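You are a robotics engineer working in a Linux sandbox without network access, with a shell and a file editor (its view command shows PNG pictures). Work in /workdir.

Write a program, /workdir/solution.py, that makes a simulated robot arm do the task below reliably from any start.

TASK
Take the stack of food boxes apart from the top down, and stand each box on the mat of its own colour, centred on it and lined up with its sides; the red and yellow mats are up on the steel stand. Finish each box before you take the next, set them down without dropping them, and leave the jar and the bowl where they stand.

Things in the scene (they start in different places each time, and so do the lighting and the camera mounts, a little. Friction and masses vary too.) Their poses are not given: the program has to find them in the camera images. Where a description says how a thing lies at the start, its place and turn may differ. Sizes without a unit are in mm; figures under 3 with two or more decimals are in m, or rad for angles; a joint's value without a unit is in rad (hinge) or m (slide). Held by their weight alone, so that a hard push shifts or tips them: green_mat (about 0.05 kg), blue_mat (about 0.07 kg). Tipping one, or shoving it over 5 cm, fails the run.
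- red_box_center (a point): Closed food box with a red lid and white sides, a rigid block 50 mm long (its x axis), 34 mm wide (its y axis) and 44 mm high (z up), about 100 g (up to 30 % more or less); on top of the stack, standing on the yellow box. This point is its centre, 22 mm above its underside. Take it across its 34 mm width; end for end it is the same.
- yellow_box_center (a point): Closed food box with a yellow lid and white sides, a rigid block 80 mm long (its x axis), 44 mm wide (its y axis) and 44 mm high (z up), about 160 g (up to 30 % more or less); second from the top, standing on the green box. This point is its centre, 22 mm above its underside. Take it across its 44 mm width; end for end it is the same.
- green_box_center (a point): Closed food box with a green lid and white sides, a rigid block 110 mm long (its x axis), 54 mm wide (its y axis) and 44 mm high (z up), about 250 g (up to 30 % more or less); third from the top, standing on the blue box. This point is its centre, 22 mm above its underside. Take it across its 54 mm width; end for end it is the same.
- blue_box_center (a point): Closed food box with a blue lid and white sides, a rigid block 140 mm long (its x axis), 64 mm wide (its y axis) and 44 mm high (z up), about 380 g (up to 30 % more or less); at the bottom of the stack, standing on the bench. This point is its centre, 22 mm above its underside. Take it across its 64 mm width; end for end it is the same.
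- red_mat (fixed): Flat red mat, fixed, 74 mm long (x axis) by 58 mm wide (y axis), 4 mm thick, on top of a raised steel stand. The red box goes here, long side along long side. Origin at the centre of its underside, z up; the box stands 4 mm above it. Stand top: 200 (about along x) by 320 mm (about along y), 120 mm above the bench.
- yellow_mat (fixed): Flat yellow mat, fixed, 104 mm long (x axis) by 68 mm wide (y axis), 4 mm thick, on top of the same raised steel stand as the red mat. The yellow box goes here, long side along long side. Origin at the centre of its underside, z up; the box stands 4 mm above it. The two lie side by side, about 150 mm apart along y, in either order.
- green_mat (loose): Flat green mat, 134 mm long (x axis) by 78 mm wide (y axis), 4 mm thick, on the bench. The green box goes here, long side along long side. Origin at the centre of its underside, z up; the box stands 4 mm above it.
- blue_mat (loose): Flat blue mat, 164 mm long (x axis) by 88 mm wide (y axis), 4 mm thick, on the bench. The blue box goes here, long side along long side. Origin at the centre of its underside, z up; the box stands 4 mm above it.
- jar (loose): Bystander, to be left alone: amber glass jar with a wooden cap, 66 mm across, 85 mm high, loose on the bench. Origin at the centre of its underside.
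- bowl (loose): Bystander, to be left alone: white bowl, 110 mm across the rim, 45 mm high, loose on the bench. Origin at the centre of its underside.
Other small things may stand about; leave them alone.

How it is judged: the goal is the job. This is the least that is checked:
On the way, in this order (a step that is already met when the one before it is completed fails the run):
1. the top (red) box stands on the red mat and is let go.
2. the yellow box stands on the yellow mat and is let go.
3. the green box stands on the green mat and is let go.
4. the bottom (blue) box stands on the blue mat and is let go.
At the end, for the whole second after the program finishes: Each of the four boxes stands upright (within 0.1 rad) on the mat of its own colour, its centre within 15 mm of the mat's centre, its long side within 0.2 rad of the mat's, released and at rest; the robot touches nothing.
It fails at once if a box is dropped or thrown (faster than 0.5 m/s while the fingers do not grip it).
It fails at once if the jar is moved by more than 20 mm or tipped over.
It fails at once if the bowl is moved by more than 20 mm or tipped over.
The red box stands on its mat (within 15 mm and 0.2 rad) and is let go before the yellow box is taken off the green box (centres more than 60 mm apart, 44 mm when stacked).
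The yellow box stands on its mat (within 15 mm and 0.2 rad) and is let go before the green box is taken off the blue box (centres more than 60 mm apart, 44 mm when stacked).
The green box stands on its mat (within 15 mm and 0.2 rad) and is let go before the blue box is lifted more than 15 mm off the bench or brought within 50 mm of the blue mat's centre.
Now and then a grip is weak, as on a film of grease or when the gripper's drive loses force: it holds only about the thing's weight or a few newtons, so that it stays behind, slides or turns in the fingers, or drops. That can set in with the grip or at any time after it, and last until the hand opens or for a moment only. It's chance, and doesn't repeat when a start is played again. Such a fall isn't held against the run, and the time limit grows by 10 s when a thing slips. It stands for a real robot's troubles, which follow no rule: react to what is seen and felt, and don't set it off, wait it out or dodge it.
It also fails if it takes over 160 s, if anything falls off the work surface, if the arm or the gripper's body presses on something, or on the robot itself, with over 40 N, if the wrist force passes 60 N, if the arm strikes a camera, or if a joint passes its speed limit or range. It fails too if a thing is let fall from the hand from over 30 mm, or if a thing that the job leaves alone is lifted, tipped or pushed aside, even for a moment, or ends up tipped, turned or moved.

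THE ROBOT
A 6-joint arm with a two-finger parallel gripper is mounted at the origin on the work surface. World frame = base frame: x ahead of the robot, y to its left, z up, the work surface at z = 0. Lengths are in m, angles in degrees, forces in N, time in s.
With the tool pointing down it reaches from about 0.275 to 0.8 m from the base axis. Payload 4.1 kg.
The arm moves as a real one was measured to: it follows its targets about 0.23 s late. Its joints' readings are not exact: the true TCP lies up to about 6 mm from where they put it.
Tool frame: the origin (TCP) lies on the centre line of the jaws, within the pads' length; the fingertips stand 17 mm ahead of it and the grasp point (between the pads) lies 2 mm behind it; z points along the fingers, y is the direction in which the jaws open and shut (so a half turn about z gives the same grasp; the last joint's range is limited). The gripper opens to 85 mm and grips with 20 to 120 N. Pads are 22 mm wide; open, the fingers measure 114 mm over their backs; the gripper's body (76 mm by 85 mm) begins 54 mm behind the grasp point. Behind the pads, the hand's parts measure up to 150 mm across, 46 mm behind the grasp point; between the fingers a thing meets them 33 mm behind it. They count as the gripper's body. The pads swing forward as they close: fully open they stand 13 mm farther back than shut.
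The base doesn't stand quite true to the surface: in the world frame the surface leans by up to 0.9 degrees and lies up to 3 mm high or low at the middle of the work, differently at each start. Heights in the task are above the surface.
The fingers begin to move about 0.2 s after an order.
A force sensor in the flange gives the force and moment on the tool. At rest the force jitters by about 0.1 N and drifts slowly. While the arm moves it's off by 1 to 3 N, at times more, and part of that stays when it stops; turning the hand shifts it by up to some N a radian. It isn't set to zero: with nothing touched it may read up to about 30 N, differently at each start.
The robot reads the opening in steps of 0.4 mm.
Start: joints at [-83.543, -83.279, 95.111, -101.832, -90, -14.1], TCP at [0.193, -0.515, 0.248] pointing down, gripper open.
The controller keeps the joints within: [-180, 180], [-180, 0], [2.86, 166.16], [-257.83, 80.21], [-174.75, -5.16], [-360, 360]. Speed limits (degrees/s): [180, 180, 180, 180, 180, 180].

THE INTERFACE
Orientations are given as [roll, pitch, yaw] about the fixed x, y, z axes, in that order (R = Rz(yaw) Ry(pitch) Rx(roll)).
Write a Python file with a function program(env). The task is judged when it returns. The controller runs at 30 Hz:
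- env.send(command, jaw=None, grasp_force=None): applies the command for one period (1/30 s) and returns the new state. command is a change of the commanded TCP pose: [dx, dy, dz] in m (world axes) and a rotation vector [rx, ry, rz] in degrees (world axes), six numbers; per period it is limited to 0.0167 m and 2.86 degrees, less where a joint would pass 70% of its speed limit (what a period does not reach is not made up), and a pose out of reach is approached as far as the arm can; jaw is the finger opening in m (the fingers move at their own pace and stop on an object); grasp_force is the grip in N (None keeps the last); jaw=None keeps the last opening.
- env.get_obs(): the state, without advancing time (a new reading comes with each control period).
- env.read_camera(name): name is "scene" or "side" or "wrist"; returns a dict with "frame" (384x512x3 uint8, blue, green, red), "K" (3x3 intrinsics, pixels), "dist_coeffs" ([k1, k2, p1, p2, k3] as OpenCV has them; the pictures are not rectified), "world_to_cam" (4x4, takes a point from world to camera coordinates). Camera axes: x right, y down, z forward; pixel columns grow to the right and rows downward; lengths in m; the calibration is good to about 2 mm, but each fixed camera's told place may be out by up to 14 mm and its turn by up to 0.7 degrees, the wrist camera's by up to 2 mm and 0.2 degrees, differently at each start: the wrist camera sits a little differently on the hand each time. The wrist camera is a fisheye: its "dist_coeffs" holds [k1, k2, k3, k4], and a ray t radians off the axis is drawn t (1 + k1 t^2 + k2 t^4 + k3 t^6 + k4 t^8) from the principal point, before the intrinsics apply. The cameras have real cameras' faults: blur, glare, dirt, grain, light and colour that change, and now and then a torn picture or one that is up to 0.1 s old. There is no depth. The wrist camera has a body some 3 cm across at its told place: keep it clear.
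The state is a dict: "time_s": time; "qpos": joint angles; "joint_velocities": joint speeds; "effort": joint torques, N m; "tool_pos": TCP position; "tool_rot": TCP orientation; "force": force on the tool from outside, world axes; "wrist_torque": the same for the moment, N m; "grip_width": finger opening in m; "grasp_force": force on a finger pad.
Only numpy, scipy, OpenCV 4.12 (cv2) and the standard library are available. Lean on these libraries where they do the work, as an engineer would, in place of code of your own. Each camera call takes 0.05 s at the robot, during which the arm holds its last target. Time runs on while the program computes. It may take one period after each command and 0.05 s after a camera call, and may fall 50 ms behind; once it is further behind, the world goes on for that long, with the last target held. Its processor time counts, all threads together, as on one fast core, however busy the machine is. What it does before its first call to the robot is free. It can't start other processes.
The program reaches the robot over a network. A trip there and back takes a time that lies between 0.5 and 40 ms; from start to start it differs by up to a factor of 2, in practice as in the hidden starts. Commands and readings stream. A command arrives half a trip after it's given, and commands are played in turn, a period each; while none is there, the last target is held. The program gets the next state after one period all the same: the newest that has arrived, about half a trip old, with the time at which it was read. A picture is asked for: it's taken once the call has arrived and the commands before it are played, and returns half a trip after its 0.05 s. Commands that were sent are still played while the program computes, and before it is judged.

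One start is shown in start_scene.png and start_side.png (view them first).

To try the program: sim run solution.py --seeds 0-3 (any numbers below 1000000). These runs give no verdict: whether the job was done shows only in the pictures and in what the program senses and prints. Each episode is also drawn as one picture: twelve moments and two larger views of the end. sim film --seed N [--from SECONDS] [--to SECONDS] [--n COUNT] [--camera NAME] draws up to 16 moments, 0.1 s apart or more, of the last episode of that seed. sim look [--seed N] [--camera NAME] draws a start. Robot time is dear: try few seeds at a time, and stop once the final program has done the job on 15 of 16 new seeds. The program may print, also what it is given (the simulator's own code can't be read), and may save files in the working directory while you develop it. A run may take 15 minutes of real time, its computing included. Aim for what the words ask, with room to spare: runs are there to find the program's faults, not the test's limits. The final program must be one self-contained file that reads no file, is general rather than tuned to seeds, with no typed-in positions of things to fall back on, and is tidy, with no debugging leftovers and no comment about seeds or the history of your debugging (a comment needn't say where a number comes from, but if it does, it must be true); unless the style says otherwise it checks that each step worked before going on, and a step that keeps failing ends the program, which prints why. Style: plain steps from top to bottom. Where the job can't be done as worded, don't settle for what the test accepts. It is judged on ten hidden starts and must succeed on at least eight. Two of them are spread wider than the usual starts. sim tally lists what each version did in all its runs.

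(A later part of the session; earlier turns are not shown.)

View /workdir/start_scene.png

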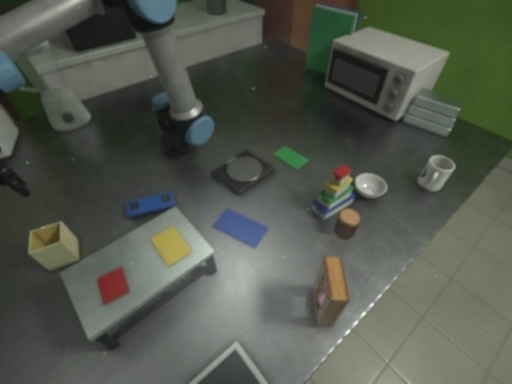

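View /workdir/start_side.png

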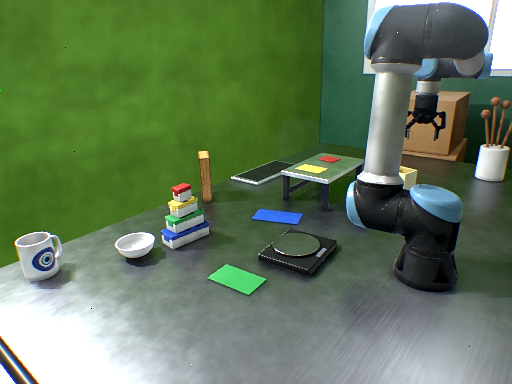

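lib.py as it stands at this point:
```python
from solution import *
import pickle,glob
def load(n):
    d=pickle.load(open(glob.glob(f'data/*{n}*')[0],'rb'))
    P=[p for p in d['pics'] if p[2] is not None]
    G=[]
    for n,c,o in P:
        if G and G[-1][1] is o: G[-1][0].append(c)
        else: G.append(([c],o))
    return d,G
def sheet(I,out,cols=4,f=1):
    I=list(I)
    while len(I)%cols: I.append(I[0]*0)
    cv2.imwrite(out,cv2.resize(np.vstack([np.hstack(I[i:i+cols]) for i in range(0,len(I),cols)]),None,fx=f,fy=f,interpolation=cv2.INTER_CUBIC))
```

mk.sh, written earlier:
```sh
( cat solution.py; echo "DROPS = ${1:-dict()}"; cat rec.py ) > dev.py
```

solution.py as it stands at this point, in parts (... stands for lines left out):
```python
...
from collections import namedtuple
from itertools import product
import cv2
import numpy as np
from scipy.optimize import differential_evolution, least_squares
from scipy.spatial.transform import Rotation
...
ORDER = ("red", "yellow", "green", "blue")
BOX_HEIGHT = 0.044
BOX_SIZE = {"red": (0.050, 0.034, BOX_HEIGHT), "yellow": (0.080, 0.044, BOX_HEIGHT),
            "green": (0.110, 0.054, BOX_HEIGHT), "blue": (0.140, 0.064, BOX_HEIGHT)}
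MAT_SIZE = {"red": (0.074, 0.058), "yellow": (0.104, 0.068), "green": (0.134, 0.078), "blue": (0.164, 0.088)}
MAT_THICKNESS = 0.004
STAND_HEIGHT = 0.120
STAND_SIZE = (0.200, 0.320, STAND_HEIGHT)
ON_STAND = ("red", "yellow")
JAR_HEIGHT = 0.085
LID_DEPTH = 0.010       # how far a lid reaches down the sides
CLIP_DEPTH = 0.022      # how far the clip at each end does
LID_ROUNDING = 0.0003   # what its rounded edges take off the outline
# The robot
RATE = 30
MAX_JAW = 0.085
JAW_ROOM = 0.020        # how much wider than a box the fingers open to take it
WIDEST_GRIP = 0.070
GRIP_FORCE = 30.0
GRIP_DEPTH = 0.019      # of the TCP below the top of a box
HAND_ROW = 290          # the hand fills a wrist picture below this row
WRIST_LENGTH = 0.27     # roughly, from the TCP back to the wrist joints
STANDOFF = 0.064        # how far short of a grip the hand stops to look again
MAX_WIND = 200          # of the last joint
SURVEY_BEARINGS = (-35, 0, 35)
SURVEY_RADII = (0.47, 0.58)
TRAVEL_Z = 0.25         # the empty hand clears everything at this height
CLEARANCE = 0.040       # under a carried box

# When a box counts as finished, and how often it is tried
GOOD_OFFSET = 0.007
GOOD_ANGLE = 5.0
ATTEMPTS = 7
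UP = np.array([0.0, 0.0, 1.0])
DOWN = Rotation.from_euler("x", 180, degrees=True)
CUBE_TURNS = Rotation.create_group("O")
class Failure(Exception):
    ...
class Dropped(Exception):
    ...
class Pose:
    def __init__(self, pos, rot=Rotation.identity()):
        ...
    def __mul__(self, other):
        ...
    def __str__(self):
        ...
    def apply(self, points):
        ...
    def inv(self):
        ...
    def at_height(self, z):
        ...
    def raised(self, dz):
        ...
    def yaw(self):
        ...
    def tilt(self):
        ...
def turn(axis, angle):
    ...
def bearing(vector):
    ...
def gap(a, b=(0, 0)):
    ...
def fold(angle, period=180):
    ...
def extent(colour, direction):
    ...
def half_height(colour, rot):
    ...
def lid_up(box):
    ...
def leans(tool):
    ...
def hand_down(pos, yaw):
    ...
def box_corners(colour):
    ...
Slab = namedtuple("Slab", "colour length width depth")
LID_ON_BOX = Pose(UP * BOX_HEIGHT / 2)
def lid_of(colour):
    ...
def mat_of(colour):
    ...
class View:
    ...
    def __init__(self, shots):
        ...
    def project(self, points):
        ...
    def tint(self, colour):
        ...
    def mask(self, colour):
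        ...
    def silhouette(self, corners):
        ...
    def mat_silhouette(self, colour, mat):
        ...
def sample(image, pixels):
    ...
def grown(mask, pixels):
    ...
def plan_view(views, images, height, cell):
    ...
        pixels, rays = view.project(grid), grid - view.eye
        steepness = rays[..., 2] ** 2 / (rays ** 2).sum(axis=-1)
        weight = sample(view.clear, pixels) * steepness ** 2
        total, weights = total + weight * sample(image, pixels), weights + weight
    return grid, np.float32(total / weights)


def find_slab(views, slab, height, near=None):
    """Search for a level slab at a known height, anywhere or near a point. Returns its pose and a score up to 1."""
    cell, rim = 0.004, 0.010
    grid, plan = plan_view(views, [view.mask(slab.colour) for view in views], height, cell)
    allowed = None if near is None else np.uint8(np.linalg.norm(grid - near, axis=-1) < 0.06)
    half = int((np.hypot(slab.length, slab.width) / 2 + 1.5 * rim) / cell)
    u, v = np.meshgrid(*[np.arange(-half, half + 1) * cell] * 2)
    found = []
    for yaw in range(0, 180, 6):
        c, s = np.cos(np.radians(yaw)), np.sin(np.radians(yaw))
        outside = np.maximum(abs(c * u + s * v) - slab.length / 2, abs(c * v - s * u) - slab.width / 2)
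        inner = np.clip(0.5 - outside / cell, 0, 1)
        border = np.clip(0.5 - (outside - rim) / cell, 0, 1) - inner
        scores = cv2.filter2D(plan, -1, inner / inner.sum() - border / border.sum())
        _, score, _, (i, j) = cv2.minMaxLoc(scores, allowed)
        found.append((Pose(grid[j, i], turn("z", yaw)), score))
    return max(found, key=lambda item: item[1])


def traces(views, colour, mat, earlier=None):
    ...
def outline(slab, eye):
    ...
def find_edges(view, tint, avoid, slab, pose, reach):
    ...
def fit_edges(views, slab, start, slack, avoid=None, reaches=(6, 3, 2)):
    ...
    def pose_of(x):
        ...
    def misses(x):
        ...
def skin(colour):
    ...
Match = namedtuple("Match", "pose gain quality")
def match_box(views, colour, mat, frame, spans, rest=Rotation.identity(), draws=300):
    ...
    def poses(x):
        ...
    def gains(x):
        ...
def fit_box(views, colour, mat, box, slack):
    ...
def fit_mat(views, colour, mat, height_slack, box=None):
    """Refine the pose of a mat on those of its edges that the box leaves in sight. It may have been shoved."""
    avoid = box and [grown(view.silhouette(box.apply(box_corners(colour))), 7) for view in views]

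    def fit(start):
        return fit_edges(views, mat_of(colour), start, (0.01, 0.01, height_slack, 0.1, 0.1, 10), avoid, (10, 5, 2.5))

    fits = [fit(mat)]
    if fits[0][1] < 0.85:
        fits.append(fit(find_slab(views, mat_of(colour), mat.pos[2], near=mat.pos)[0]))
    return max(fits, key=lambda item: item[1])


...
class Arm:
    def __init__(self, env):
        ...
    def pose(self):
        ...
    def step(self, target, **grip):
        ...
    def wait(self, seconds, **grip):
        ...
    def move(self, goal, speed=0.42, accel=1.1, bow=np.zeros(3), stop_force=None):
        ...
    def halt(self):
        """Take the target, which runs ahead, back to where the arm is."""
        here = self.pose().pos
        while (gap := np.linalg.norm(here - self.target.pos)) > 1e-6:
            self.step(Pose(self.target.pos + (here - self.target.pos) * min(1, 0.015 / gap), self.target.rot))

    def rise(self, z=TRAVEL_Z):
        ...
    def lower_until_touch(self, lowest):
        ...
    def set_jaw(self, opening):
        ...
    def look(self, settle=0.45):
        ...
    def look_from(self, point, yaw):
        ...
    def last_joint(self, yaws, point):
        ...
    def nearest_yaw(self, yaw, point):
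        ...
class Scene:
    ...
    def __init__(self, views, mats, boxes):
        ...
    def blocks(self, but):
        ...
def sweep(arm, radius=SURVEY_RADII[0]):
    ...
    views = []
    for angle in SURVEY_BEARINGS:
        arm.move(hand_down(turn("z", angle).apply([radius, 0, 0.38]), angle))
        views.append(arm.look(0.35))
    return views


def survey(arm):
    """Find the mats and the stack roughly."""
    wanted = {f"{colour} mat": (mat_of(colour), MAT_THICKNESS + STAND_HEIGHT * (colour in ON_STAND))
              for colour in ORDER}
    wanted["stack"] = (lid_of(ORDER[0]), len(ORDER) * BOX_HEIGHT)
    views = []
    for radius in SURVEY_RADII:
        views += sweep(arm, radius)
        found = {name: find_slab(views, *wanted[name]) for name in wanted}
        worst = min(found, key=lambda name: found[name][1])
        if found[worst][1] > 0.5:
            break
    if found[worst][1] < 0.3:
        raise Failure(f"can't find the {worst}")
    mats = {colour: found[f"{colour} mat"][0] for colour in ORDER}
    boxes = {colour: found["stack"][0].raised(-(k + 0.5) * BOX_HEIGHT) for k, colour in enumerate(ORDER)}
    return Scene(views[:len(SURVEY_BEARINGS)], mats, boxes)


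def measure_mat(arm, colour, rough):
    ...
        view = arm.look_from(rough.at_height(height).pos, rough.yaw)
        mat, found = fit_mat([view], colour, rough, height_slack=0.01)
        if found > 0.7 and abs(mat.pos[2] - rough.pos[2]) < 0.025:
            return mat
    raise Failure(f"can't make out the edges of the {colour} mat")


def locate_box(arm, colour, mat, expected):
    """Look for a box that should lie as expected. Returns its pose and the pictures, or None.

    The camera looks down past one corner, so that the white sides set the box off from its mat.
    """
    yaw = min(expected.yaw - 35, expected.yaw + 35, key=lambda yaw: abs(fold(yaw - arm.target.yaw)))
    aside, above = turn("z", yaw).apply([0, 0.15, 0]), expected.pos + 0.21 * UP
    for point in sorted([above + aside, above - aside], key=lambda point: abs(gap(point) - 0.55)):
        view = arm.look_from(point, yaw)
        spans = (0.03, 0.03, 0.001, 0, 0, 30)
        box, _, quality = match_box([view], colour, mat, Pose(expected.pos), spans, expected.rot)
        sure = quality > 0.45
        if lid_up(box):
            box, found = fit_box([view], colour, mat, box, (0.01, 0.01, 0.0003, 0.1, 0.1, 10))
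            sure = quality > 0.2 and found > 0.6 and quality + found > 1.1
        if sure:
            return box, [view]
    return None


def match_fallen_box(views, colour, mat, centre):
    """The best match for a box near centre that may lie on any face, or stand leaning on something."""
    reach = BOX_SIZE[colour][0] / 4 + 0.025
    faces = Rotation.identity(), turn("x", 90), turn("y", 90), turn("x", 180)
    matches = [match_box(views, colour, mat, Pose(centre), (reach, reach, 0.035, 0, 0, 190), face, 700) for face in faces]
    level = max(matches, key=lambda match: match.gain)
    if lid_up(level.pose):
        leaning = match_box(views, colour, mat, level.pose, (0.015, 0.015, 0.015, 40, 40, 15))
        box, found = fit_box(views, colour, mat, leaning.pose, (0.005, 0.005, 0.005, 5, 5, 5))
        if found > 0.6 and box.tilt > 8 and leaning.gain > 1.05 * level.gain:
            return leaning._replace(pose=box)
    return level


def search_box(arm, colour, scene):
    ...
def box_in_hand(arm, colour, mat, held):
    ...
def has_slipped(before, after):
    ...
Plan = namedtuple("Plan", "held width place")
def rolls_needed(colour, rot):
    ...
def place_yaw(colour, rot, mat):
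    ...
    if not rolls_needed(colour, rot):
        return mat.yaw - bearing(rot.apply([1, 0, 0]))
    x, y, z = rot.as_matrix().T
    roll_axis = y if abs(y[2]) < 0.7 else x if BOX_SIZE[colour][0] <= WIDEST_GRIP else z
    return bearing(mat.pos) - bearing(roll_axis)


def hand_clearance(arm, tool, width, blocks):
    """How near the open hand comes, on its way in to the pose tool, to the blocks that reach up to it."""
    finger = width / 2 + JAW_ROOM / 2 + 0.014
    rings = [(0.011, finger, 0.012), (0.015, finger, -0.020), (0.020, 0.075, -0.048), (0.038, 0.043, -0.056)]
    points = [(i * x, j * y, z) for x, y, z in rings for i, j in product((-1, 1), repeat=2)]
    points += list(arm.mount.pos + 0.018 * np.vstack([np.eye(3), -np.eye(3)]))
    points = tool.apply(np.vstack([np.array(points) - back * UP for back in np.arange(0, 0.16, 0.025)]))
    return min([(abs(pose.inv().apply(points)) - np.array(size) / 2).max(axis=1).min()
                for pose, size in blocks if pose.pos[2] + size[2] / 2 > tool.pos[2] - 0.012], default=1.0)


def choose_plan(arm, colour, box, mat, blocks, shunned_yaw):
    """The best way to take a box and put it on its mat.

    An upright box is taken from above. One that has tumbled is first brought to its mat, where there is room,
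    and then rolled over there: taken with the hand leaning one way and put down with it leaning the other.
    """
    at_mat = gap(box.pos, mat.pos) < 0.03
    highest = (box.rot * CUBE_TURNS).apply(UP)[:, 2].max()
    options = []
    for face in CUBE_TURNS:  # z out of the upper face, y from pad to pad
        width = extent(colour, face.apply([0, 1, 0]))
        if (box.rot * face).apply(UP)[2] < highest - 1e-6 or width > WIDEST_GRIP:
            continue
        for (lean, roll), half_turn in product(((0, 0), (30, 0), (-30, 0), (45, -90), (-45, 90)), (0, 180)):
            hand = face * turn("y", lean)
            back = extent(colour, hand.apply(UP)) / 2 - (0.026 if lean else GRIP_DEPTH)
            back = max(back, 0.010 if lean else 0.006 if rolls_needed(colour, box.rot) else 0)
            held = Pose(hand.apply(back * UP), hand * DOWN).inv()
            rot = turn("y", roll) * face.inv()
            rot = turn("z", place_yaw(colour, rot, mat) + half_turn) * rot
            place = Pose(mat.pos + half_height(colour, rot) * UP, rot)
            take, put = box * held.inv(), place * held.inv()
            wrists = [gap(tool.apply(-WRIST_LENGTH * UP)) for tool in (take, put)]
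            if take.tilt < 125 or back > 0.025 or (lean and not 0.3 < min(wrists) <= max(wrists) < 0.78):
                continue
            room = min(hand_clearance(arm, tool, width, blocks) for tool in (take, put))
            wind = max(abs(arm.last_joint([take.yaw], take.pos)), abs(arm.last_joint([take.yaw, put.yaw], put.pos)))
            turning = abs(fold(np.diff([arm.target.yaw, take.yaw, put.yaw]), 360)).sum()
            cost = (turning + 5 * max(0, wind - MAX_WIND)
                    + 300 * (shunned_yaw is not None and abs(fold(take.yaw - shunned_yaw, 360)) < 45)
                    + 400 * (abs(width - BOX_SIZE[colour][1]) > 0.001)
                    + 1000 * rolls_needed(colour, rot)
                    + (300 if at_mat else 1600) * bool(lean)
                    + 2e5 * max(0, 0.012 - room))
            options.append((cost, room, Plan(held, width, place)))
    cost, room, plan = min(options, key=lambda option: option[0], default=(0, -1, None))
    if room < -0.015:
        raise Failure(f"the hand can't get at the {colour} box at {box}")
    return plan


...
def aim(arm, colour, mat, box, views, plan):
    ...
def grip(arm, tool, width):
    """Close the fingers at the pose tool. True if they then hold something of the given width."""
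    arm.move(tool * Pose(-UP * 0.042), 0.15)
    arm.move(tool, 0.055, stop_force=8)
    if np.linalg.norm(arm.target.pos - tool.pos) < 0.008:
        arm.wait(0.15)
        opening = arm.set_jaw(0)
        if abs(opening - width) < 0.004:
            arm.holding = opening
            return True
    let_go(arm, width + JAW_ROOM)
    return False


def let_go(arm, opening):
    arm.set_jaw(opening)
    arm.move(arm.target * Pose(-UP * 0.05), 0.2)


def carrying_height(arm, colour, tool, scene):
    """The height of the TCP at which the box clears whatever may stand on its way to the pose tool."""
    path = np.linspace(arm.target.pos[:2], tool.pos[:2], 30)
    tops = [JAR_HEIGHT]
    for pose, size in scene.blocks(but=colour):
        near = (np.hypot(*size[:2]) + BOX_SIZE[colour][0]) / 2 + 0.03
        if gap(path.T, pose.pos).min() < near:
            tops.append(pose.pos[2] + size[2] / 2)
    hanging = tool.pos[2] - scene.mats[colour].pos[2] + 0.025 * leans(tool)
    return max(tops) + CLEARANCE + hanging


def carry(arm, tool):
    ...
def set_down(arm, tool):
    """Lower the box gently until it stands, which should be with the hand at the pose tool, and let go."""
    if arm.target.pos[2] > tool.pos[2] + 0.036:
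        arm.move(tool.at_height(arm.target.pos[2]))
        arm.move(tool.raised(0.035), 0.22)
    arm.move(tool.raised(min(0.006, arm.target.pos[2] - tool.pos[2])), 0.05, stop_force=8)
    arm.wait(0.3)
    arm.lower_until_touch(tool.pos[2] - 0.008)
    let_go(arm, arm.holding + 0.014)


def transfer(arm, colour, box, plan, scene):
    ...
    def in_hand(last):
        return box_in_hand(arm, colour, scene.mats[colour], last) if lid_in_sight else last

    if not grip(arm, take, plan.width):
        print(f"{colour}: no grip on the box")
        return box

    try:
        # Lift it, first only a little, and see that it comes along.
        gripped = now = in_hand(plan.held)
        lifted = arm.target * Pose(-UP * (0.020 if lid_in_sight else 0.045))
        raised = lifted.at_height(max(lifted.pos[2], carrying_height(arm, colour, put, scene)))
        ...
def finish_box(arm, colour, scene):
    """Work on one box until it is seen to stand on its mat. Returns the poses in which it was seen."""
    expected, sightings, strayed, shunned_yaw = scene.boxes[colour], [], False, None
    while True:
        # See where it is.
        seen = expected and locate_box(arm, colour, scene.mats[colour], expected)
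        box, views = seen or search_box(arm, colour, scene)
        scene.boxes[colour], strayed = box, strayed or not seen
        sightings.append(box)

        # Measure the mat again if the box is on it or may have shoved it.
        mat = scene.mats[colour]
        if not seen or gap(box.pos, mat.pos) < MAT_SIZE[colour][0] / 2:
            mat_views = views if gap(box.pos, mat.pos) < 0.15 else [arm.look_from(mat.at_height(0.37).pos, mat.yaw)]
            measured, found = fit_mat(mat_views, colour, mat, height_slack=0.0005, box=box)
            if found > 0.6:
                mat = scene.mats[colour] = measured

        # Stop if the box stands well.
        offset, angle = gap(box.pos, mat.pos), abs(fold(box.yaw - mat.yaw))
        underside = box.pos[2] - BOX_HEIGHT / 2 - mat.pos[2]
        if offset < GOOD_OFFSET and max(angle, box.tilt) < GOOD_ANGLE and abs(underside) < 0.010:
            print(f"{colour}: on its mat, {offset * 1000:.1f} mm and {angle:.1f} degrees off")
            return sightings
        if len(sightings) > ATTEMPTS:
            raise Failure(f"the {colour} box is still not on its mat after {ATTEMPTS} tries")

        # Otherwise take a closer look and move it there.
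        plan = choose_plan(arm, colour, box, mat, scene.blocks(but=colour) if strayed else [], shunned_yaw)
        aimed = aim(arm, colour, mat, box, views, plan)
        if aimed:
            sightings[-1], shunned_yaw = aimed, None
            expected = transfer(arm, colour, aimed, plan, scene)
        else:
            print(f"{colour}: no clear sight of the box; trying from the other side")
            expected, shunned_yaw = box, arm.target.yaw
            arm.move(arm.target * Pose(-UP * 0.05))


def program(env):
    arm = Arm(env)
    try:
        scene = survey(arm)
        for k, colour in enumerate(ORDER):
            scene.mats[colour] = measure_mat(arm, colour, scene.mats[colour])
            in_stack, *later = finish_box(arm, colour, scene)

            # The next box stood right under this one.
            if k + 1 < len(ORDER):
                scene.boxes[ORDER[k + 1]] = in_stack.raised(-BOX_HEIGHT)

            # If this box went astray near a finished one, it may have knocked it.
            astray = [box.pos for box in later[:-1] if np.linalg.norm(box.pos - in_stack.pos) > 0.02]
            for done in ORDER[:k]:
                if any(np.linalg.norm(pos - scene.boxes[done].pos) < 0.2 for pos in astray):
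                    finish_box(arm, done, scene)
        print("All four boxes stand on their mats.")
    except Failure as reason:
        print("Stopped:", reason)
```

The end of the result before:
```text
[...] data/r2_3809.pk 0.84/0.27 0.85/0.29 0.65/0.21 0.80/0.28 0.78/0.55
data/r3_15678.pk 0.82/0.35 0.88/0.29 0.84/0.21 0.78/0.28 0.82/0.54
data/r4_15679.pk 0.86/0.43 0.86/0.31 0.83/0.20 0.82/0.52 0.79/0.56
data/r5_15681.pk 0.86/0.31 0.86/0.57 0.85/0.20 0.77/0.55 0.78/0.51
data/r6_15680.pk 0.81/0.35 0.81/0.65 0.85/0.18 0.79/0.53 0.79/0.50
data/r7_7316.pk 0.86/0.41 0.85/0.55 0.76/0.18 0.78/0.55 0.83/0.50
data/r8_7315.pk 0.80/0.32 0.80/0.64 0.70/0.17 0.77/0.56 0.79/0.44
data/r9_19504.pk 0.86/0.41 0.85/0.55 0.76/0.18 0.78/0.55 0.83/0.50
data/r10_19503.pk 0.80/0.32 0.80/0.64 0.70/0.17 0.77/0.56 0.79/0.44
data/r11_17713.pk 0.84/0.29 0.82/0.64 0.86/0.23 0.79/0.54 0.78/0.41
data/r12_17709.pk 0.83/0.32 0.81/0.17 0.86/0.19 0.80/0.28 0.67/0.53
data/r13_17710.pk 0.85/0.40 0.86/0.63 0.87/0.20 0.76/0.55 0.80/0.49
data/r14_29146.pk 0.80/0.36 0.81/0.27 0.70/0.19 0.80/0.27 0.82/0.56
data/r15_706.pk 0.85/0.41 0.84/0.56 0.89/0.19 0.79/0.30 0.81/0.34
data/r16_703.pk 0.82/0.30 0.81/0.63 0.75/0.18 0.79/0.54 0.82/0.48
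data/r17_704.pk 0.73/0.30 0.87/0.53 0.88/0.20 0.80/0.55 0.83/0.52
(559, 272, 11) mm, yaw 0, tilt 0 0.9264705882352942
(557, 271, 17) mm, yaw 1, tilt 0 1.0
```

```bash
cd /workdir; python3 - <<'E'
s=open('/workdir/dbg.py').read()
def rep(a,b,n=1):
    global s
    assert s.count(a)==n,(a,s.count(a))
    s=s.replace(a,b)
def between(a,b,new):
    global s
    i=s.index(a); j=s.index(b,i) if b else len(s)
    s=s[:i]+new+s[j:]
rep('''def find_slab(views, slab, height, near=None):
    """Search for a level slab at a known height, anywhere or near a point. Returns its pose and a score up to 1."""
''','''def find_slab(views, slab, height, where=None):
    """Search for a level slab at a known height, at the points that where(xy) allows.

    Returns its pose and a score up to 1.
    """
''')
rep("allowed = None if near is None else np.uint8(np.linalg.norm(grid - near, axis=-1) < 0.06)","allowed = where and np.uint8(where(np.moveaxis(grid, -1, 0)))")
rep("near=mat.pos)","lambda xy: gap(xy, mat.pos) < 0.06)")
rep('''        while (gap := np.linalg.norm(here - self.target.pos)) > 1e-6:
            self.step(Pose(self.target.pos + (here - self.target.pos) * min(1, 0.015 / gap), self.target.rot))
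''','''        while (lead := np.linalg.norm(here - self.target.pos)) > 1e-6:
            self.step(Pose(self.target.pos + (here - self.target.pos) * min(1, 0.015 / lead), self.target.rot))
''')
between("def survey(arm):","def locate_box",'''def find_things(views):
    """The best place, with its score, for each mat and for the lid on top of the stack."""
    red_mat = find_slab(views, mat_of("red"), STAND_HEIGHT + MAT_THICKNESS)
    red = red_mat[0].pos

    def beside_red(xy):
        return (abs(xy[0] - red[0]) < 0.12) & (abs(xy[1] - red[1]) < 0.25)

    return {"red mat": red_mat,
            "yellow mat": find_slab(views, mat_of("yellow"), STAND_HEIGHT + MAT_THICKNESS, beside_red),
            "green mat": find_slab(views, mat_of("green"), MAT_THICKNESS),
            "blue mat": find_slab(views, mat_of("blue"), MAT_THICKNESS),
            "stack": find_slab(views, lid_of("red"), len(ORDER) * BOX_HEIGHT, lambda xy: gap(xy, red) > 0.12)}


def survey(arm):
    """Find the mats and the stack roughly, looking farther out if one of them is not seen well."""
    views = []
    for radius in SURVEY_RADII:
        views += sweep(arm, radius)
        found = find_things(views)
        print({name: (str(pose), round(score, 2)) for name, (pose, score) in found.items()}) #DBG
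        worst = min(found, key=lambda name: found[name][1])
        if found[worst][1] > 0.58:
            break
    if found[worst][1] < 0.3:
        raise Failure(f"can't find the {worst}")
    mats = {colour: found[f"{colour} mat"][0] for colour in ORDER}
    boxes = {colour: found["stack"][0].raised(-(k + 0.5) * BOX_HEIGHT) for k, colour in enumerate(ORDER)}
    return Scene(views[:len(SURVEY_BEARINGS)], mats, boxes)


def measure_mat(arm, colour, scene):
    """The exact pose of a mat, seen from straight above. If it isn't there, the next best place is tried."""
    first = scene.mats[colour]
    for attempt, aside in enumerate((0.0, 0.08, 0.0, 0.08)):
        rough = first
        if attempt >= 2:
            rough, _ = find_slab(scene.views, mat_of(colour), first.pos[2], lambda xy: gap(xy, first.pos) > 0.1)
        view = arm.look_from(rough.at_height(MAT_VIEW_Z + aside).apply([0, aside, 0]), rough.yaw)
        mat, found = fit_mat([view], colour, rough, height_slack=0.01)
        print("  mat", mat, found) #DBG
        if found > 0.7 and abs(mat.pos[2] - rough.pos[2]) < 0.025:
            return mat
    raise Failure(f"can't make out the edges of the {colour} mat")


''')
rep("measure_mat(arm, colour, scene.mats[colour])","measure_mat(arm, colour, scene)")
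rep("TRAVEL_Z =","MAT_VIEW_Z = 0.37       # of the camera when it measures a mat\nTRAVEL_Z =")
rep('''            mat_views = views if gap(box.pos, mat.pos) < 0.15 else [arm.look_from(mat.at_height(0.37).pos, mat.yaw)]
''','''            mat_views = views
            if gap(box.pos, mat.pos) > 0.15:
                mat_views = [arm.look_from(mat.at_height(MAT_VIEW_Z).pos, mat.yaw)]
''')
rep('''    matches = [match_box(views, colour, mat, Pose(centre), (reach, reach, 0.035, 0, 0, 190), face, 700) for face in faces]
''','''    spans = (reach, reach, 0.035, 0, 0, 190)
    matches = [match_box(views, colour, mat, Pose(centre), spans, face, draws=700) for face in faces]
''')
between("            hand = face * turn","            rot = turn(\"y\", roll)",'''            held = hold(colour, face, lean)
''')
rep("take.tilt < 125 or back > 0.025 or (lean","take.tilt < 125 or (lean")
rep('''def hand_clearance(''','''def hold(colour, face, lean):
    """The box in the tool frame when it is taken through face, or by an upper edge if the hand leans."""
    half_length, _, half_depth = abs(face.inv().apply(BOX_SIZE[colour])) / 2
    least = 0.006 if lean or face.apply(UP)[2] < 0.7 else 0.0  # keeps the fingertips off what the box lies on
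    tcp = np.array([0, 0, half_depth - GRIP_DEPTH])
    if lean:
        tcp = [half_length, 0, half_depth] - turn("y", abs(lean)).apply(EDGE_DEPTH * UP)
    tcp = np.maximum(tcp, least) * [np.sign(lean), 0, 1]
    return Pose(face.apply(tcp), face * turn("y", lean) * DOWN).inv()


def hand_clearance(''')
rep("HAND_ROW =","EDGE_DEPTH = 0.026      # of the TCP past the edge by which a leaning hand takes a box\nHAND_ROW =")
between("def carrying_height(","    path =",'''def carrying_height(arm, colour, held, tool, scene):
    """The height of the TCP at which the box clears whatever may stand on its way to the pose tool."""
''')
rep("    hanging = tool.pos[2] - scene.mats[colour].pos[2] + 0.025 * leans(tool)\n","    hanging = max(tool.pos[2] - scene.mats[colour].pos[2], held.apply(box_corners(colour))[:, 2].max())\n")
rep("carrying_height(arm, colour, put, scene)","carrying_height(arm, colour, plan.held, put, scene)")
open('/workdir/dbg.py','w').write(s)
s=open('/workdir/rec.py').read()
open('/workdir/mk.sh','w').write('''grep -v '#DBG' dbg.py > solution.py; ( cat dbg.py; echo "DROPS = ${1:-dict()}"; cat rec.py ) > dev.py\n''')
E
sh mk.sh "{2:0.25,'stop':'green'}"; awk 'length>120{print FILENAME": "FNR}' solution.py; sim run dev.py --seeds 16-17 | grep -v "hand \|aim0"
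```

```text
seed 16: ran (103.8 s, 1.18 s of it while the program computed)
  peaks (forces smoothed over 0.04 s; joint_speed as a share of its limit): {'wrist_N': 14.49, 'joint_speed': 0.51}
  printed:
    {'red mat': ('(454, -330, 124) mm, yaw 12, tilt 0', 0.81), 'yellow mat': ('(490, -198, 124) mm, yaw 6, tilt 0', 0.79), 'green mat': ('(610, 198, 4) mm, yaw 36, tilt 0', 0.88), 'blue mat': ('(598, 26, 4) mm, yaw 6, tilt 0', 0.8), 'stack': ('(490, 422, 176) mm, yaw 162, tilt 0', 0.81)}
      mat (454, -331, 132) mm, yaw 12, tilt 0 1.0
      locate (490, 426, 155) mm, yaw 160, tilt 0 0.87 1.0
      aim (491, 424, 157) mm, yaw 160, tilt 0 1.0
      touch 1.1 24.7583
      locate (455, -330, 155) mm, yaw -168, tilt 0 0.66 1.0
      remat (455, -332, 132) mm, yaw 11, tilt 0 1.0
    red: on its mat, 1.6 mm and 0.5 degrees off
      mat (488, -200, 131) mm, yaw 6, tilt 0 1.0
      locate (494, 420, 113) mm, yaw 155, tilt 0 0.88 1.0
      aim (494, 421, 114) mm, yaw 155, tilt 0 1.0
    STAGED DROP
    yellow: the box has fallen
    (492, 80, 197) mm, yaw -8, tilt 180 39.8917
      guess [0.494 0.202 0.04 ] [0.494 0.202 0.04 ]
      fallen [('(496, 196, 5) mm, yaw 149, tilt 0', -0.0117, -0.16), ('(489, 182, 26) mm, yaw 160, tilt 90', 0.0229, 0.8), ('(497, 181, 13) mm, yaw 72, tilt 90', 0.0083, 0.31), ('(482, 157, 19) mm, yaw 162, tilt 180', -0.0006, -0.15)]
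    yellow: found at (489, 182, 26) mm, yaw 160, tilt 90
      remat (488, -200, 131) mm, yaw 6, tilt 0 1.0
      plan 2113.2295574629197 0.048064034789116326 ('(489, 182, 32) mm, yaw -20, tilt 180', '(488, -200, 159) mm, yaw 68, tilt 180', '(488, -200, 153) mm, yaw -112, tilt 90', np.float64(0.044000000000000004))
      aim (488, 183, 27) mm, yaw 160, tilt 90 0.8409786894553131
      touch 1.3 66.175
      locate (488, -202, 153) mm, yaw -110, tilt 90 0.79 False
      remat (488, -203, 131) mm, yaw 6, tilt 0 1.0
      plan 1419.9538219061699 0.08207963071110093 ('(495, -182, 159) mm, yaw 70, tilt 135', '(494, -205, 193) mm, yaw 157, tilt 135', '(488, -203, 171) mm, yaw -13, tilt 90', np.float64(0.044000000000000004))
      aim (489, -203, 154) mm, yaw -110, tilt 90 0.7814259004938464
      touch -3.0 82.4167
      locate (488, -206, 171) mm, yaw -16, tilt 90 0.87 False
      remat (490, -203, 131) mm, yaw 6, tilt 0 1.0
      plan 426.7221966628272 0.052312868245165636 ('(486, -212, 192) mm, yaw 63, tilt 135', '(512, -201, 159) mm, yaw 6, tilt 135', '(490, -203, 153) mm, yaw -174, tilt 0', np.float64(0.044000000000000004))
      aim (489, -206, 170) mm, yaw -16, tilt 90 0.8192784335275907
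      touch 4.7 97.5583
      locate (489, -201, 152) mm, yaw -173, tilt 0 0.7 0.98
      remat (488, -198, 131) mm, yaw 6, tilt 0 1.0
    yellow: on its mat, 3.1 mm and 0.4 degrees off
      locate (455, -331, 154) mm, yaw -168, tilt 0 0.66 1.0
      remat (455, -332, 132) mm, yaw 12, tilt 0 1.0
    red: on its mat, 1.1 mm and 0.2 degrees off
    Stopped: test over
    saved r19_18407
seed 17: stopped at 74.09 s: the force at the wrist passed 60 N (74.09 s, 1.09 s of it while the program computed)
  peaks (forces smoothed over 0.04 s; joint_speed as a share of its limit): {'wrist_N': 61.39, 'joint_speed': 0.53}
  printed:
    {'red mat': ('(506, -258, 124) mm, yaw 0, tilt 0', 0.86), 'yellow mat': ('(526, -418, 124) mm, yaw 0, tilt 0', 0.78), 'green mat': ('(570, 126, 4) mm, yaw 6, tilt 0', 0.83), 'blue mat': ('(566, -70, 4) mm, yaw 36, tilt 0', 0.84), 'stack': ('(506, 294, 176) mm, yaw 84, tilt 0', 0.8)}
      mat (505, -255, 126) mm, yaw 3, tilt 0 1.0
      locate (508, 289, 155) mm, yaw 83, tilt 0 0.86 0.98
      aim (503, 295, 165) mm, yaw 83, tilt 0 1.0
      touch 2.8 22.9083
      locate (504, -256, 147) mm, yaw 3, tilt 0 0.6 0.97
      remat (504, -255, 126) mm, yaw 3, tilt 0 1.0
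    red: on its mat, 1.6 mm and 0.4 degrees off
      mat (525, -415, 124) mm, yaw 3, tilt 0 1.0
      locate (507, 294, 121) mm, yaw 81, tilt 0 0.89 0.81
      aim (504, 295, 122) mm, yaw 85, tilt 0 1.0
    STAGED DROP
    yellow: the box has fallen
    (515, -39, 234) mm, yaw 46, tilt 180 40.1667
      guess [ 0.582 -0.078  0.04 ] [ 0.582 -0.078  0.04 ]
      fallen [('(583, -83, 5) mm, yaw 125, tilt 0', -0.0204, -0.27), ('(568, -93, 33) mm, yaw 125, tilt 90', 0.0123, 0.41), ('(606, -79, 19) mm, yaw -147, tilt 90', 0.0034, 0.12), ('(545, -118, 5) mm, yaw 128, tilt 180', -0.0006, -0.17)]
    yellow: found at (568, -93, 33) mm, yaw 125, tilt 90
      remat (525, -415, 124) mm, yaw 2, tilt 0 1.0
      plan 2130.9328894383743 0.021426338660115812 ('(568, -93, 39) mm, yaw -55, tilt 180', '(525, -415, 152) mm, yaw -128, tilt 180', '(525, -415, 146) mm, yaw 52, tilt 90', np.float64(0.044000000000000004))
      aim (569, -92, 34) mm, yaw 125, tilt 90 0.5805554108084539
    yellow: no grip on the box
      locate (564, -96, 34) mm, yaw 127, tilt 90 0.54 False
      plan 2111.515037819584 0.01808045750301515 ('(564, -96, 40) mm, yaw -53, tilt 180', '(525, -415, 152) mm, yaw -128, tilt 180', '(525, -415, 146) mm, yaw 52, tilt 90', np.float64(0.044000000000000004))
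      aim (569, -91, 30) mm, yaw 126, tilt 90 0.728648579044372
    yellow: no grip on the box
      locate (567, -96, 30) mm, yaw 126, tilt 90 0.56 False
      plan 2109.491382682324 0.018056767859951972 ('(567, -96, 36) mm, yaw -54, tilt 180', '(525, -415, 152) mm, yaw -128, tilt 180', '(525, -415, 146) mm, yaw 52, tilt 90', np.float64(0.044000000000000004))
      aim (570, -92, 31) mm, yaw 126, tilt 90 0.7198122538785569
    saved r18_18409
seed 16 drawn, picture: /workdir/pics/film_23_16.png
seed 17 drawn, picture: /workdir/pics/film_23_17.png
2 run
```

```bash
cd /workdir; python3 -c "
from lib import *
d,G=load('18409'); print([(i,round(g[1]['time_s'])) for i,g in enumerate(G)])
sheet([G[i][0][0]['frame'] for i in (20,22,24,25,26,28)],'pics/a.png',3,1.2)
f0=d['st'][0]['force']
for o in d['st'][::2]:
  if 58.2<o['time_s']<60.5 or o['time_s']>72.6: print(round(o['time_s'],2),o['tool_pos'].round(4),round(o['grip_width'],4),round(o['grasp_force'],1),o['force'].round(1))
"
```

View /workdir/pics/a.png

```text
[(0, 2), (1, 4), (2, 5), (3, 9), (4, 11), (5, 13), (6, 16), (7, 16), (8, 17), (9, 21), (10, 26), (11, 27), (12, 31), (13, 33), (14, 35), (15, 36), (16, 38), (17, 45), (18, 46), (19, 48), (20, 50), (21, 52), (22, 53), (23, 56), (24, 59), (25, 63), (26, 66), (27, 70), (28, 73)]
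58.27 [ 0.5686 -0.0931  0.1079] 0.064 0.0 [ 7.   0.4 -2.3]
58.33 [ 0.5686 -0.0931  0.106 ] 0.064 0.0 [ 7.2  0.6 -2.3]
58.4 [ 0.5686 -0.0931  0.1049] 0.064 0.0 [ 7.   1.4 -2.4]
58.47 [ 0.5685 -0.0931  0.1042] 0.064 0.0 [ 6.9  0.8 -2.3]
58.53 [ 0.5685 -0.0931  0.1038] 0.064 0.0 [ 7.   0.7 -2.3]
58.83 [ 0.5685 -0.0931  0.1034] 0.064 0.0 [ 7.3  1.1 -2.4]
58.89 [ 0.5686 -0.0931  0.1032] 0.064 0.0 [ 7.3  1.1 -1.9]
58.96 [ 0.5686 -0.093   0.1022] 0.064 0.0 [ 6.9  1.2 -2.1]
59.02 [ 0.5687 -0.0929  0.0998] 0.064 0.0 [ 6.9  0.9 -2.2]
59.09 [ 0.5686 -0.0927  0.096 ] 0.064 0.0 [ 6.8  1.1 -2.5]
59.16 [ 0.5686 -0.0925  0.0919] 0.064 0.0 [ 7.4  0.9 -2. ]
59.23 [ 0.5686 -0.0923  0.0882] 0.064 0.0 [ 7.7  1.2 -1.9]
59.29 [ 0.5686 -0.0921  0.0855] 0.064 0.0 [ 7.5  1.4 -2.4]
59.36 [ 0.5686 -0.092   0.0836] 0.064 0.0 [ 7.4  1.2 -2.3]
59.42 [ 0.5686 -0.092   0.082 ] 0.064 0.0 [ 7.4  1.8 -2. ]
59.49 [ 0.5686 -0.092   0.0803] 0.064 0.0 [ 7.5  1.4 -1.8]
59.56 [ 0.5686 -0.0919  0.0784] 0.064 0.0 [ 7.2  1.1 -2.5]
59.62 [ 0.5686 -0.0919  0.0762] 0.064 0.0 [ 7.3  0.9 -2.3]
59.69 [ 0.5686 -0.0919  0.0736] 0.064 0.0 [ 7.4  1.4 -1.7]
59.76 [ 0.5687 -0.0919  0.0708] 0.064 0.0 [ 7.2  0.5 -2.7]
59.83 [ 0.5686 -0.0919  0.0676] 0.064 0.0 [ 7.2  1.3 -2.3]
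59.89 [ 0.5686 -0.0919  0.0644] 0.064 0.0 [ 7.3  1.1 -2.3]
59.96 [ 0.5698 -0.0922  0.0626] 0.064 24.5 [-5.6  4.  47.2]
60.02 [ 0.5709 -0.0925  0.0624] 0.064 28.0 [-7.7  3.1 53.7]
60.09 [ 0.5707 -0.0926  0.0628] 0.064 17.3 [ 1.3  1.2 31.9]
60.16 [ 0.5705 -0.0926  0.0632] 0.064 8.9 [ 9.8 -1.1 15.2]
60.23 [ 0.5703 -0.0925  0.0634] 0.064 5.8 [10.3 -0.4  8.9]
60.29 [ 0.5699 -0.0923  0.0635] 0.064 4.3 [ 9.6 -0.3  6. ]
60.36 [ 0.5697 -0.0922  0.0636] 0.064 3.3 [ 9.5 -0.2  4.2]
60.42 [ 0.5696 -0.0922  0.0636] 0.064 2.8 [ 8.9 -0.   2.8]
60.49 [ 0.5695 -0.0922  0.0636] 0.064 2.4 [ 9.  -0.   2.4]
72.62 [ 0.5667 -0.096   0.1015] 0.064 0.0 [ 6.7  0.8 -2.1]
72.68 [ 0.5668 -0.0961  0.101 ] 0.064 0.0 [ 6.7  1.  -2.4]
72.91 [ 0.5667 -0.096   0.1005] 0.064 0.0 [ 6.9  1.2 -2.2]
72.97 [ 0.5668 -0.096   0.1004] 0.064 0.0 [ 6.6  1.3 -2. ]
73.04 [ 0.5669 -0.0959  0.0999] 0.064 0.0 [ 6.6  0.9 -1.7]
73.11 [ 0.5672 -0.0956  0.0983] 0.064 0.0 [ 7.2  0.5 -1.3]
73.17 [ 0.5676 -0.095   0.0952] 0.064 0.0 [ 6.6  1.  -1.8]
73.24 [ 0.5682 -0.0942  0.0913] 0.064 0.0 [ 7.3  0.9 -2.5]
73.31 [ 0.5687 -0.0934  0.0874] 0.064 0.0 [ 6.8  1.2 -2.1]
73.38 [ 0.5691 -0.0928  0.0843] 0.064 0.0 [ 6.9  0.6 -2. ]
73.44 [ 0.5694 -0.0924  0.0821] 0.064 0.0 [ 7.1  0.9 -2.3]
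73.51 [ 0.5696 -0.0922  0.0804] 0.064 0.0 [ 6.9  1.1 -2. ]
73.58 [ 0.5697 -0.092   0.0788] 0.064 0.0 [ 7.4  1.2 -2. ]
73.64 [ 0.5698 -0.092   0.077 ] 0.064 0.0 [ 6.8  0.9 -2.2]
73.71 [ 0.5698 -0.0919  0.075 ] 0.064 0.0 [ 7.3  0.9 -2.2]
73.78 [ 0.5698 -0.0919  0.0726] 0.064 0.0 [ 6.9  1.  -2.1]
73.84 [ 0.5698 -0.0919  0.0699] 0.064 0.0 [ 6.8  0.7 -2.6]
73.91 [ 0.5699 -0.0918  0.0669] 0.064 0.0 [ 6.7  1.2 -2. ]
73.97 [ 0.5699 -0.0918  0.0637] 0.064 2.0 [5.8 0.6 0.5]
74.04 [ 0.5713 -0.0922  0.0625] 0.064 28.0 [-7.7  4.3 53.9]
```

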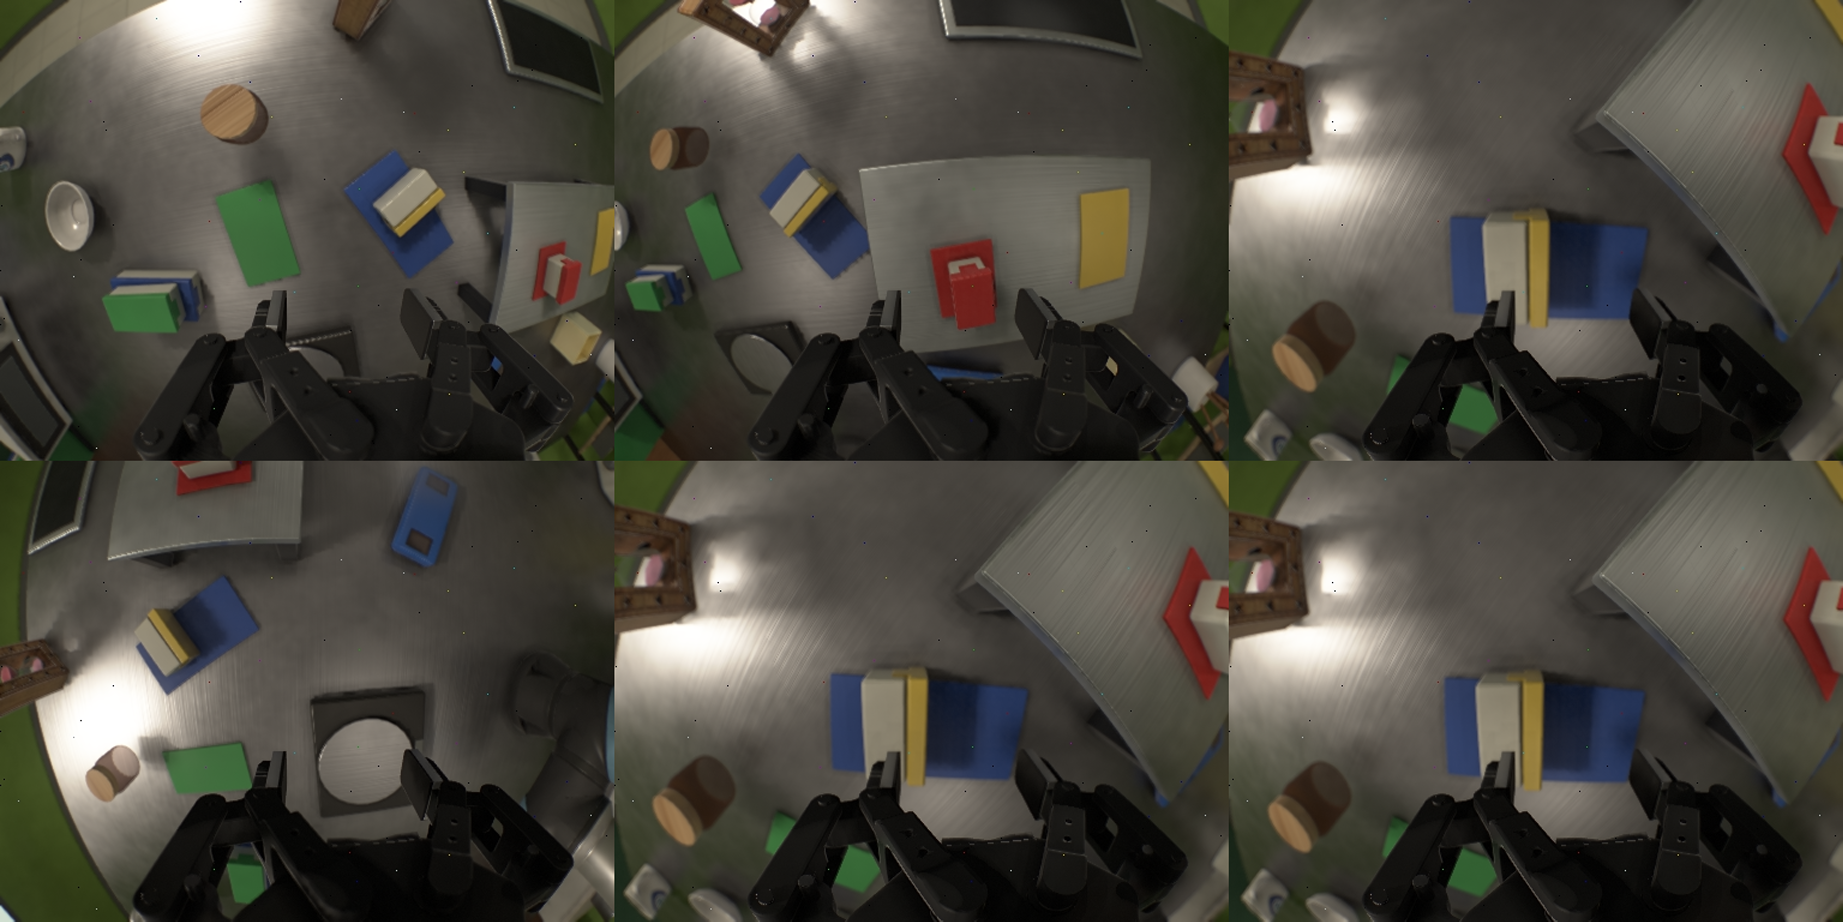

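```bash
cd /workdir; python3 - <<'E'
s=open('/workdir/dbg.py').read()
def rep(a,b,n=1):
    global s
    assert s.count(a)==n,(a,s.count(a))
    s=s.replace(a,b)
rep('''    level = max(matches, key=lambda match: match.gain)
''','''    for lying in matches[1:3]:  # the white body may just as well lie on the other side of the lid
        lid = lying.pose.apply(UP * (BOX_HEIGHT - LID_DEPTH) / 2)
        matches.append(match_box(views, colour, mat, Pose(2 * lid - lying.pose.pos), (0.015, 0.015, 0.02, 0, 0, 20),
                                 turn("z", 180) * lying.pose.rot))
    level = max(matches, key=lambda match: match.gain)
''')
rep("arm.move(tool, 0.055, stop_force=8)","arm.move(tool, 0.03, stop_force=8)")
rep("0.05, stop_force=8)","0.04, stop_force=8)")
open('/workdir/dbg.py','w').write(s)
E
sh mk.sh; cat > t9.py <<'E'
from lib import *
import dbg
for n,c,ix,mat,g in (('18409','yellow',(20,21,22),(.525,-.415,.124,3),(.582,-.078,.04)),('18407','yellow',(20,21,22),(.488,-.2,.131,6),(.494,.202,.04)),('_704','yellow',(20,21,22),(.574,-.275,.122,8),(.558,.13,.04)),('17709','red',(11,12,13),(.44,-.319,.128,20),(.454,-.118,.04))):
    d,G=load(n); V=[dbg.View(G[i][0]) for i in ix]
    print(dbg.match_fallen_box(V,c,dbg.Pose(mat[:3],turn('z',mat[3])),np.array(g)).pose)
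E
python3 t9.py
```

```text
  fallen [('(584, -86, 7) mm, yaw -55, tilt 0', -0.0204, -0.27), ('(600, -70, 32) mm, yaw -54, tilt 90', 0.0181, 0.62), ('(606, -79, 19) mm, yaw -141, tilt 90', 0.0035, 0.13), ('(545, -118, 5) mm, yaw -53, tilt 180', -0.0006, -0.17), ('(568, -93, 33) mm, yaw 126, tilt 90', 0.0124, 0.42), ('(576, -100, 23) mm, yaw 18, tilt 90', 0.0014, 0.05)]
(600, -70, 32) mm, yaw -54, tilt 90
  fallen [('(496, 197, 5) mm, yaw 161, tilt 0', -0.0112, -0.15), ('(489, 182, 26) mm, yaw 160, tilt 90', 0.0229, 0.8), ('(496, 181, 14) mm, yaw 63, tilt 90', 0.0083, 0.31), ('(483, 157, 20) mm, yaw 162, tilt 180', -0.0006, -0.14), ('(503, 221, 10) mm, yaw -20, tilt 90', 0.0132, 0.5), ('(510, 216, 6) mm, yaw -117, tilt 90', 0.0053, 0.2)]
(489, 182, 26) mm, yaw 160, tilt 90
  fallen [('(553, 130, 5) mm, yaw -100, tilt 0', -0.0205, -0.28), ('(539, 132, 27) mm, yaw 80, tilt 90', 0.0192, 0.71), ('(539, 126, 12) mm, yaw -21, tilt 90', 0.0069, 0.27), ('(514, 145, 5) mm, yaw -103, tilt 180', -0.0015, -0.37), ('(576, 126, 22) mm, yaw -99, tilt 90', 0.007, 0.26), ('(573, 120, 8) mm, yaw 157, tilt 90', 0.0032, 0.13)]
(539, 132, 27) mm, yaw 80, tilt 90
  fallen [('(458, -115, 5) mm, yaw 42, tilt 0', -0.0084, -0.22), ('(474, -124, 23) mm, yaw -118, tilt 90', 0.0083, 0.54), ('(472, -126, 19) mm, yaw 162, tilt 90', 0.0044, 0.27), ('(432, -81, 5) mm, yaw -44, tilt 180', -0.0011, -0.38), ('(441, -107, 24) mm, yaw 62, tilt 90', 0.0073, 0.44), ('(441, -110, 19) mm, yaw -56, tilt 90', 0.0037, 0.21)]
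(474, -124, 23) mm, yaw -118, tilt 90
```

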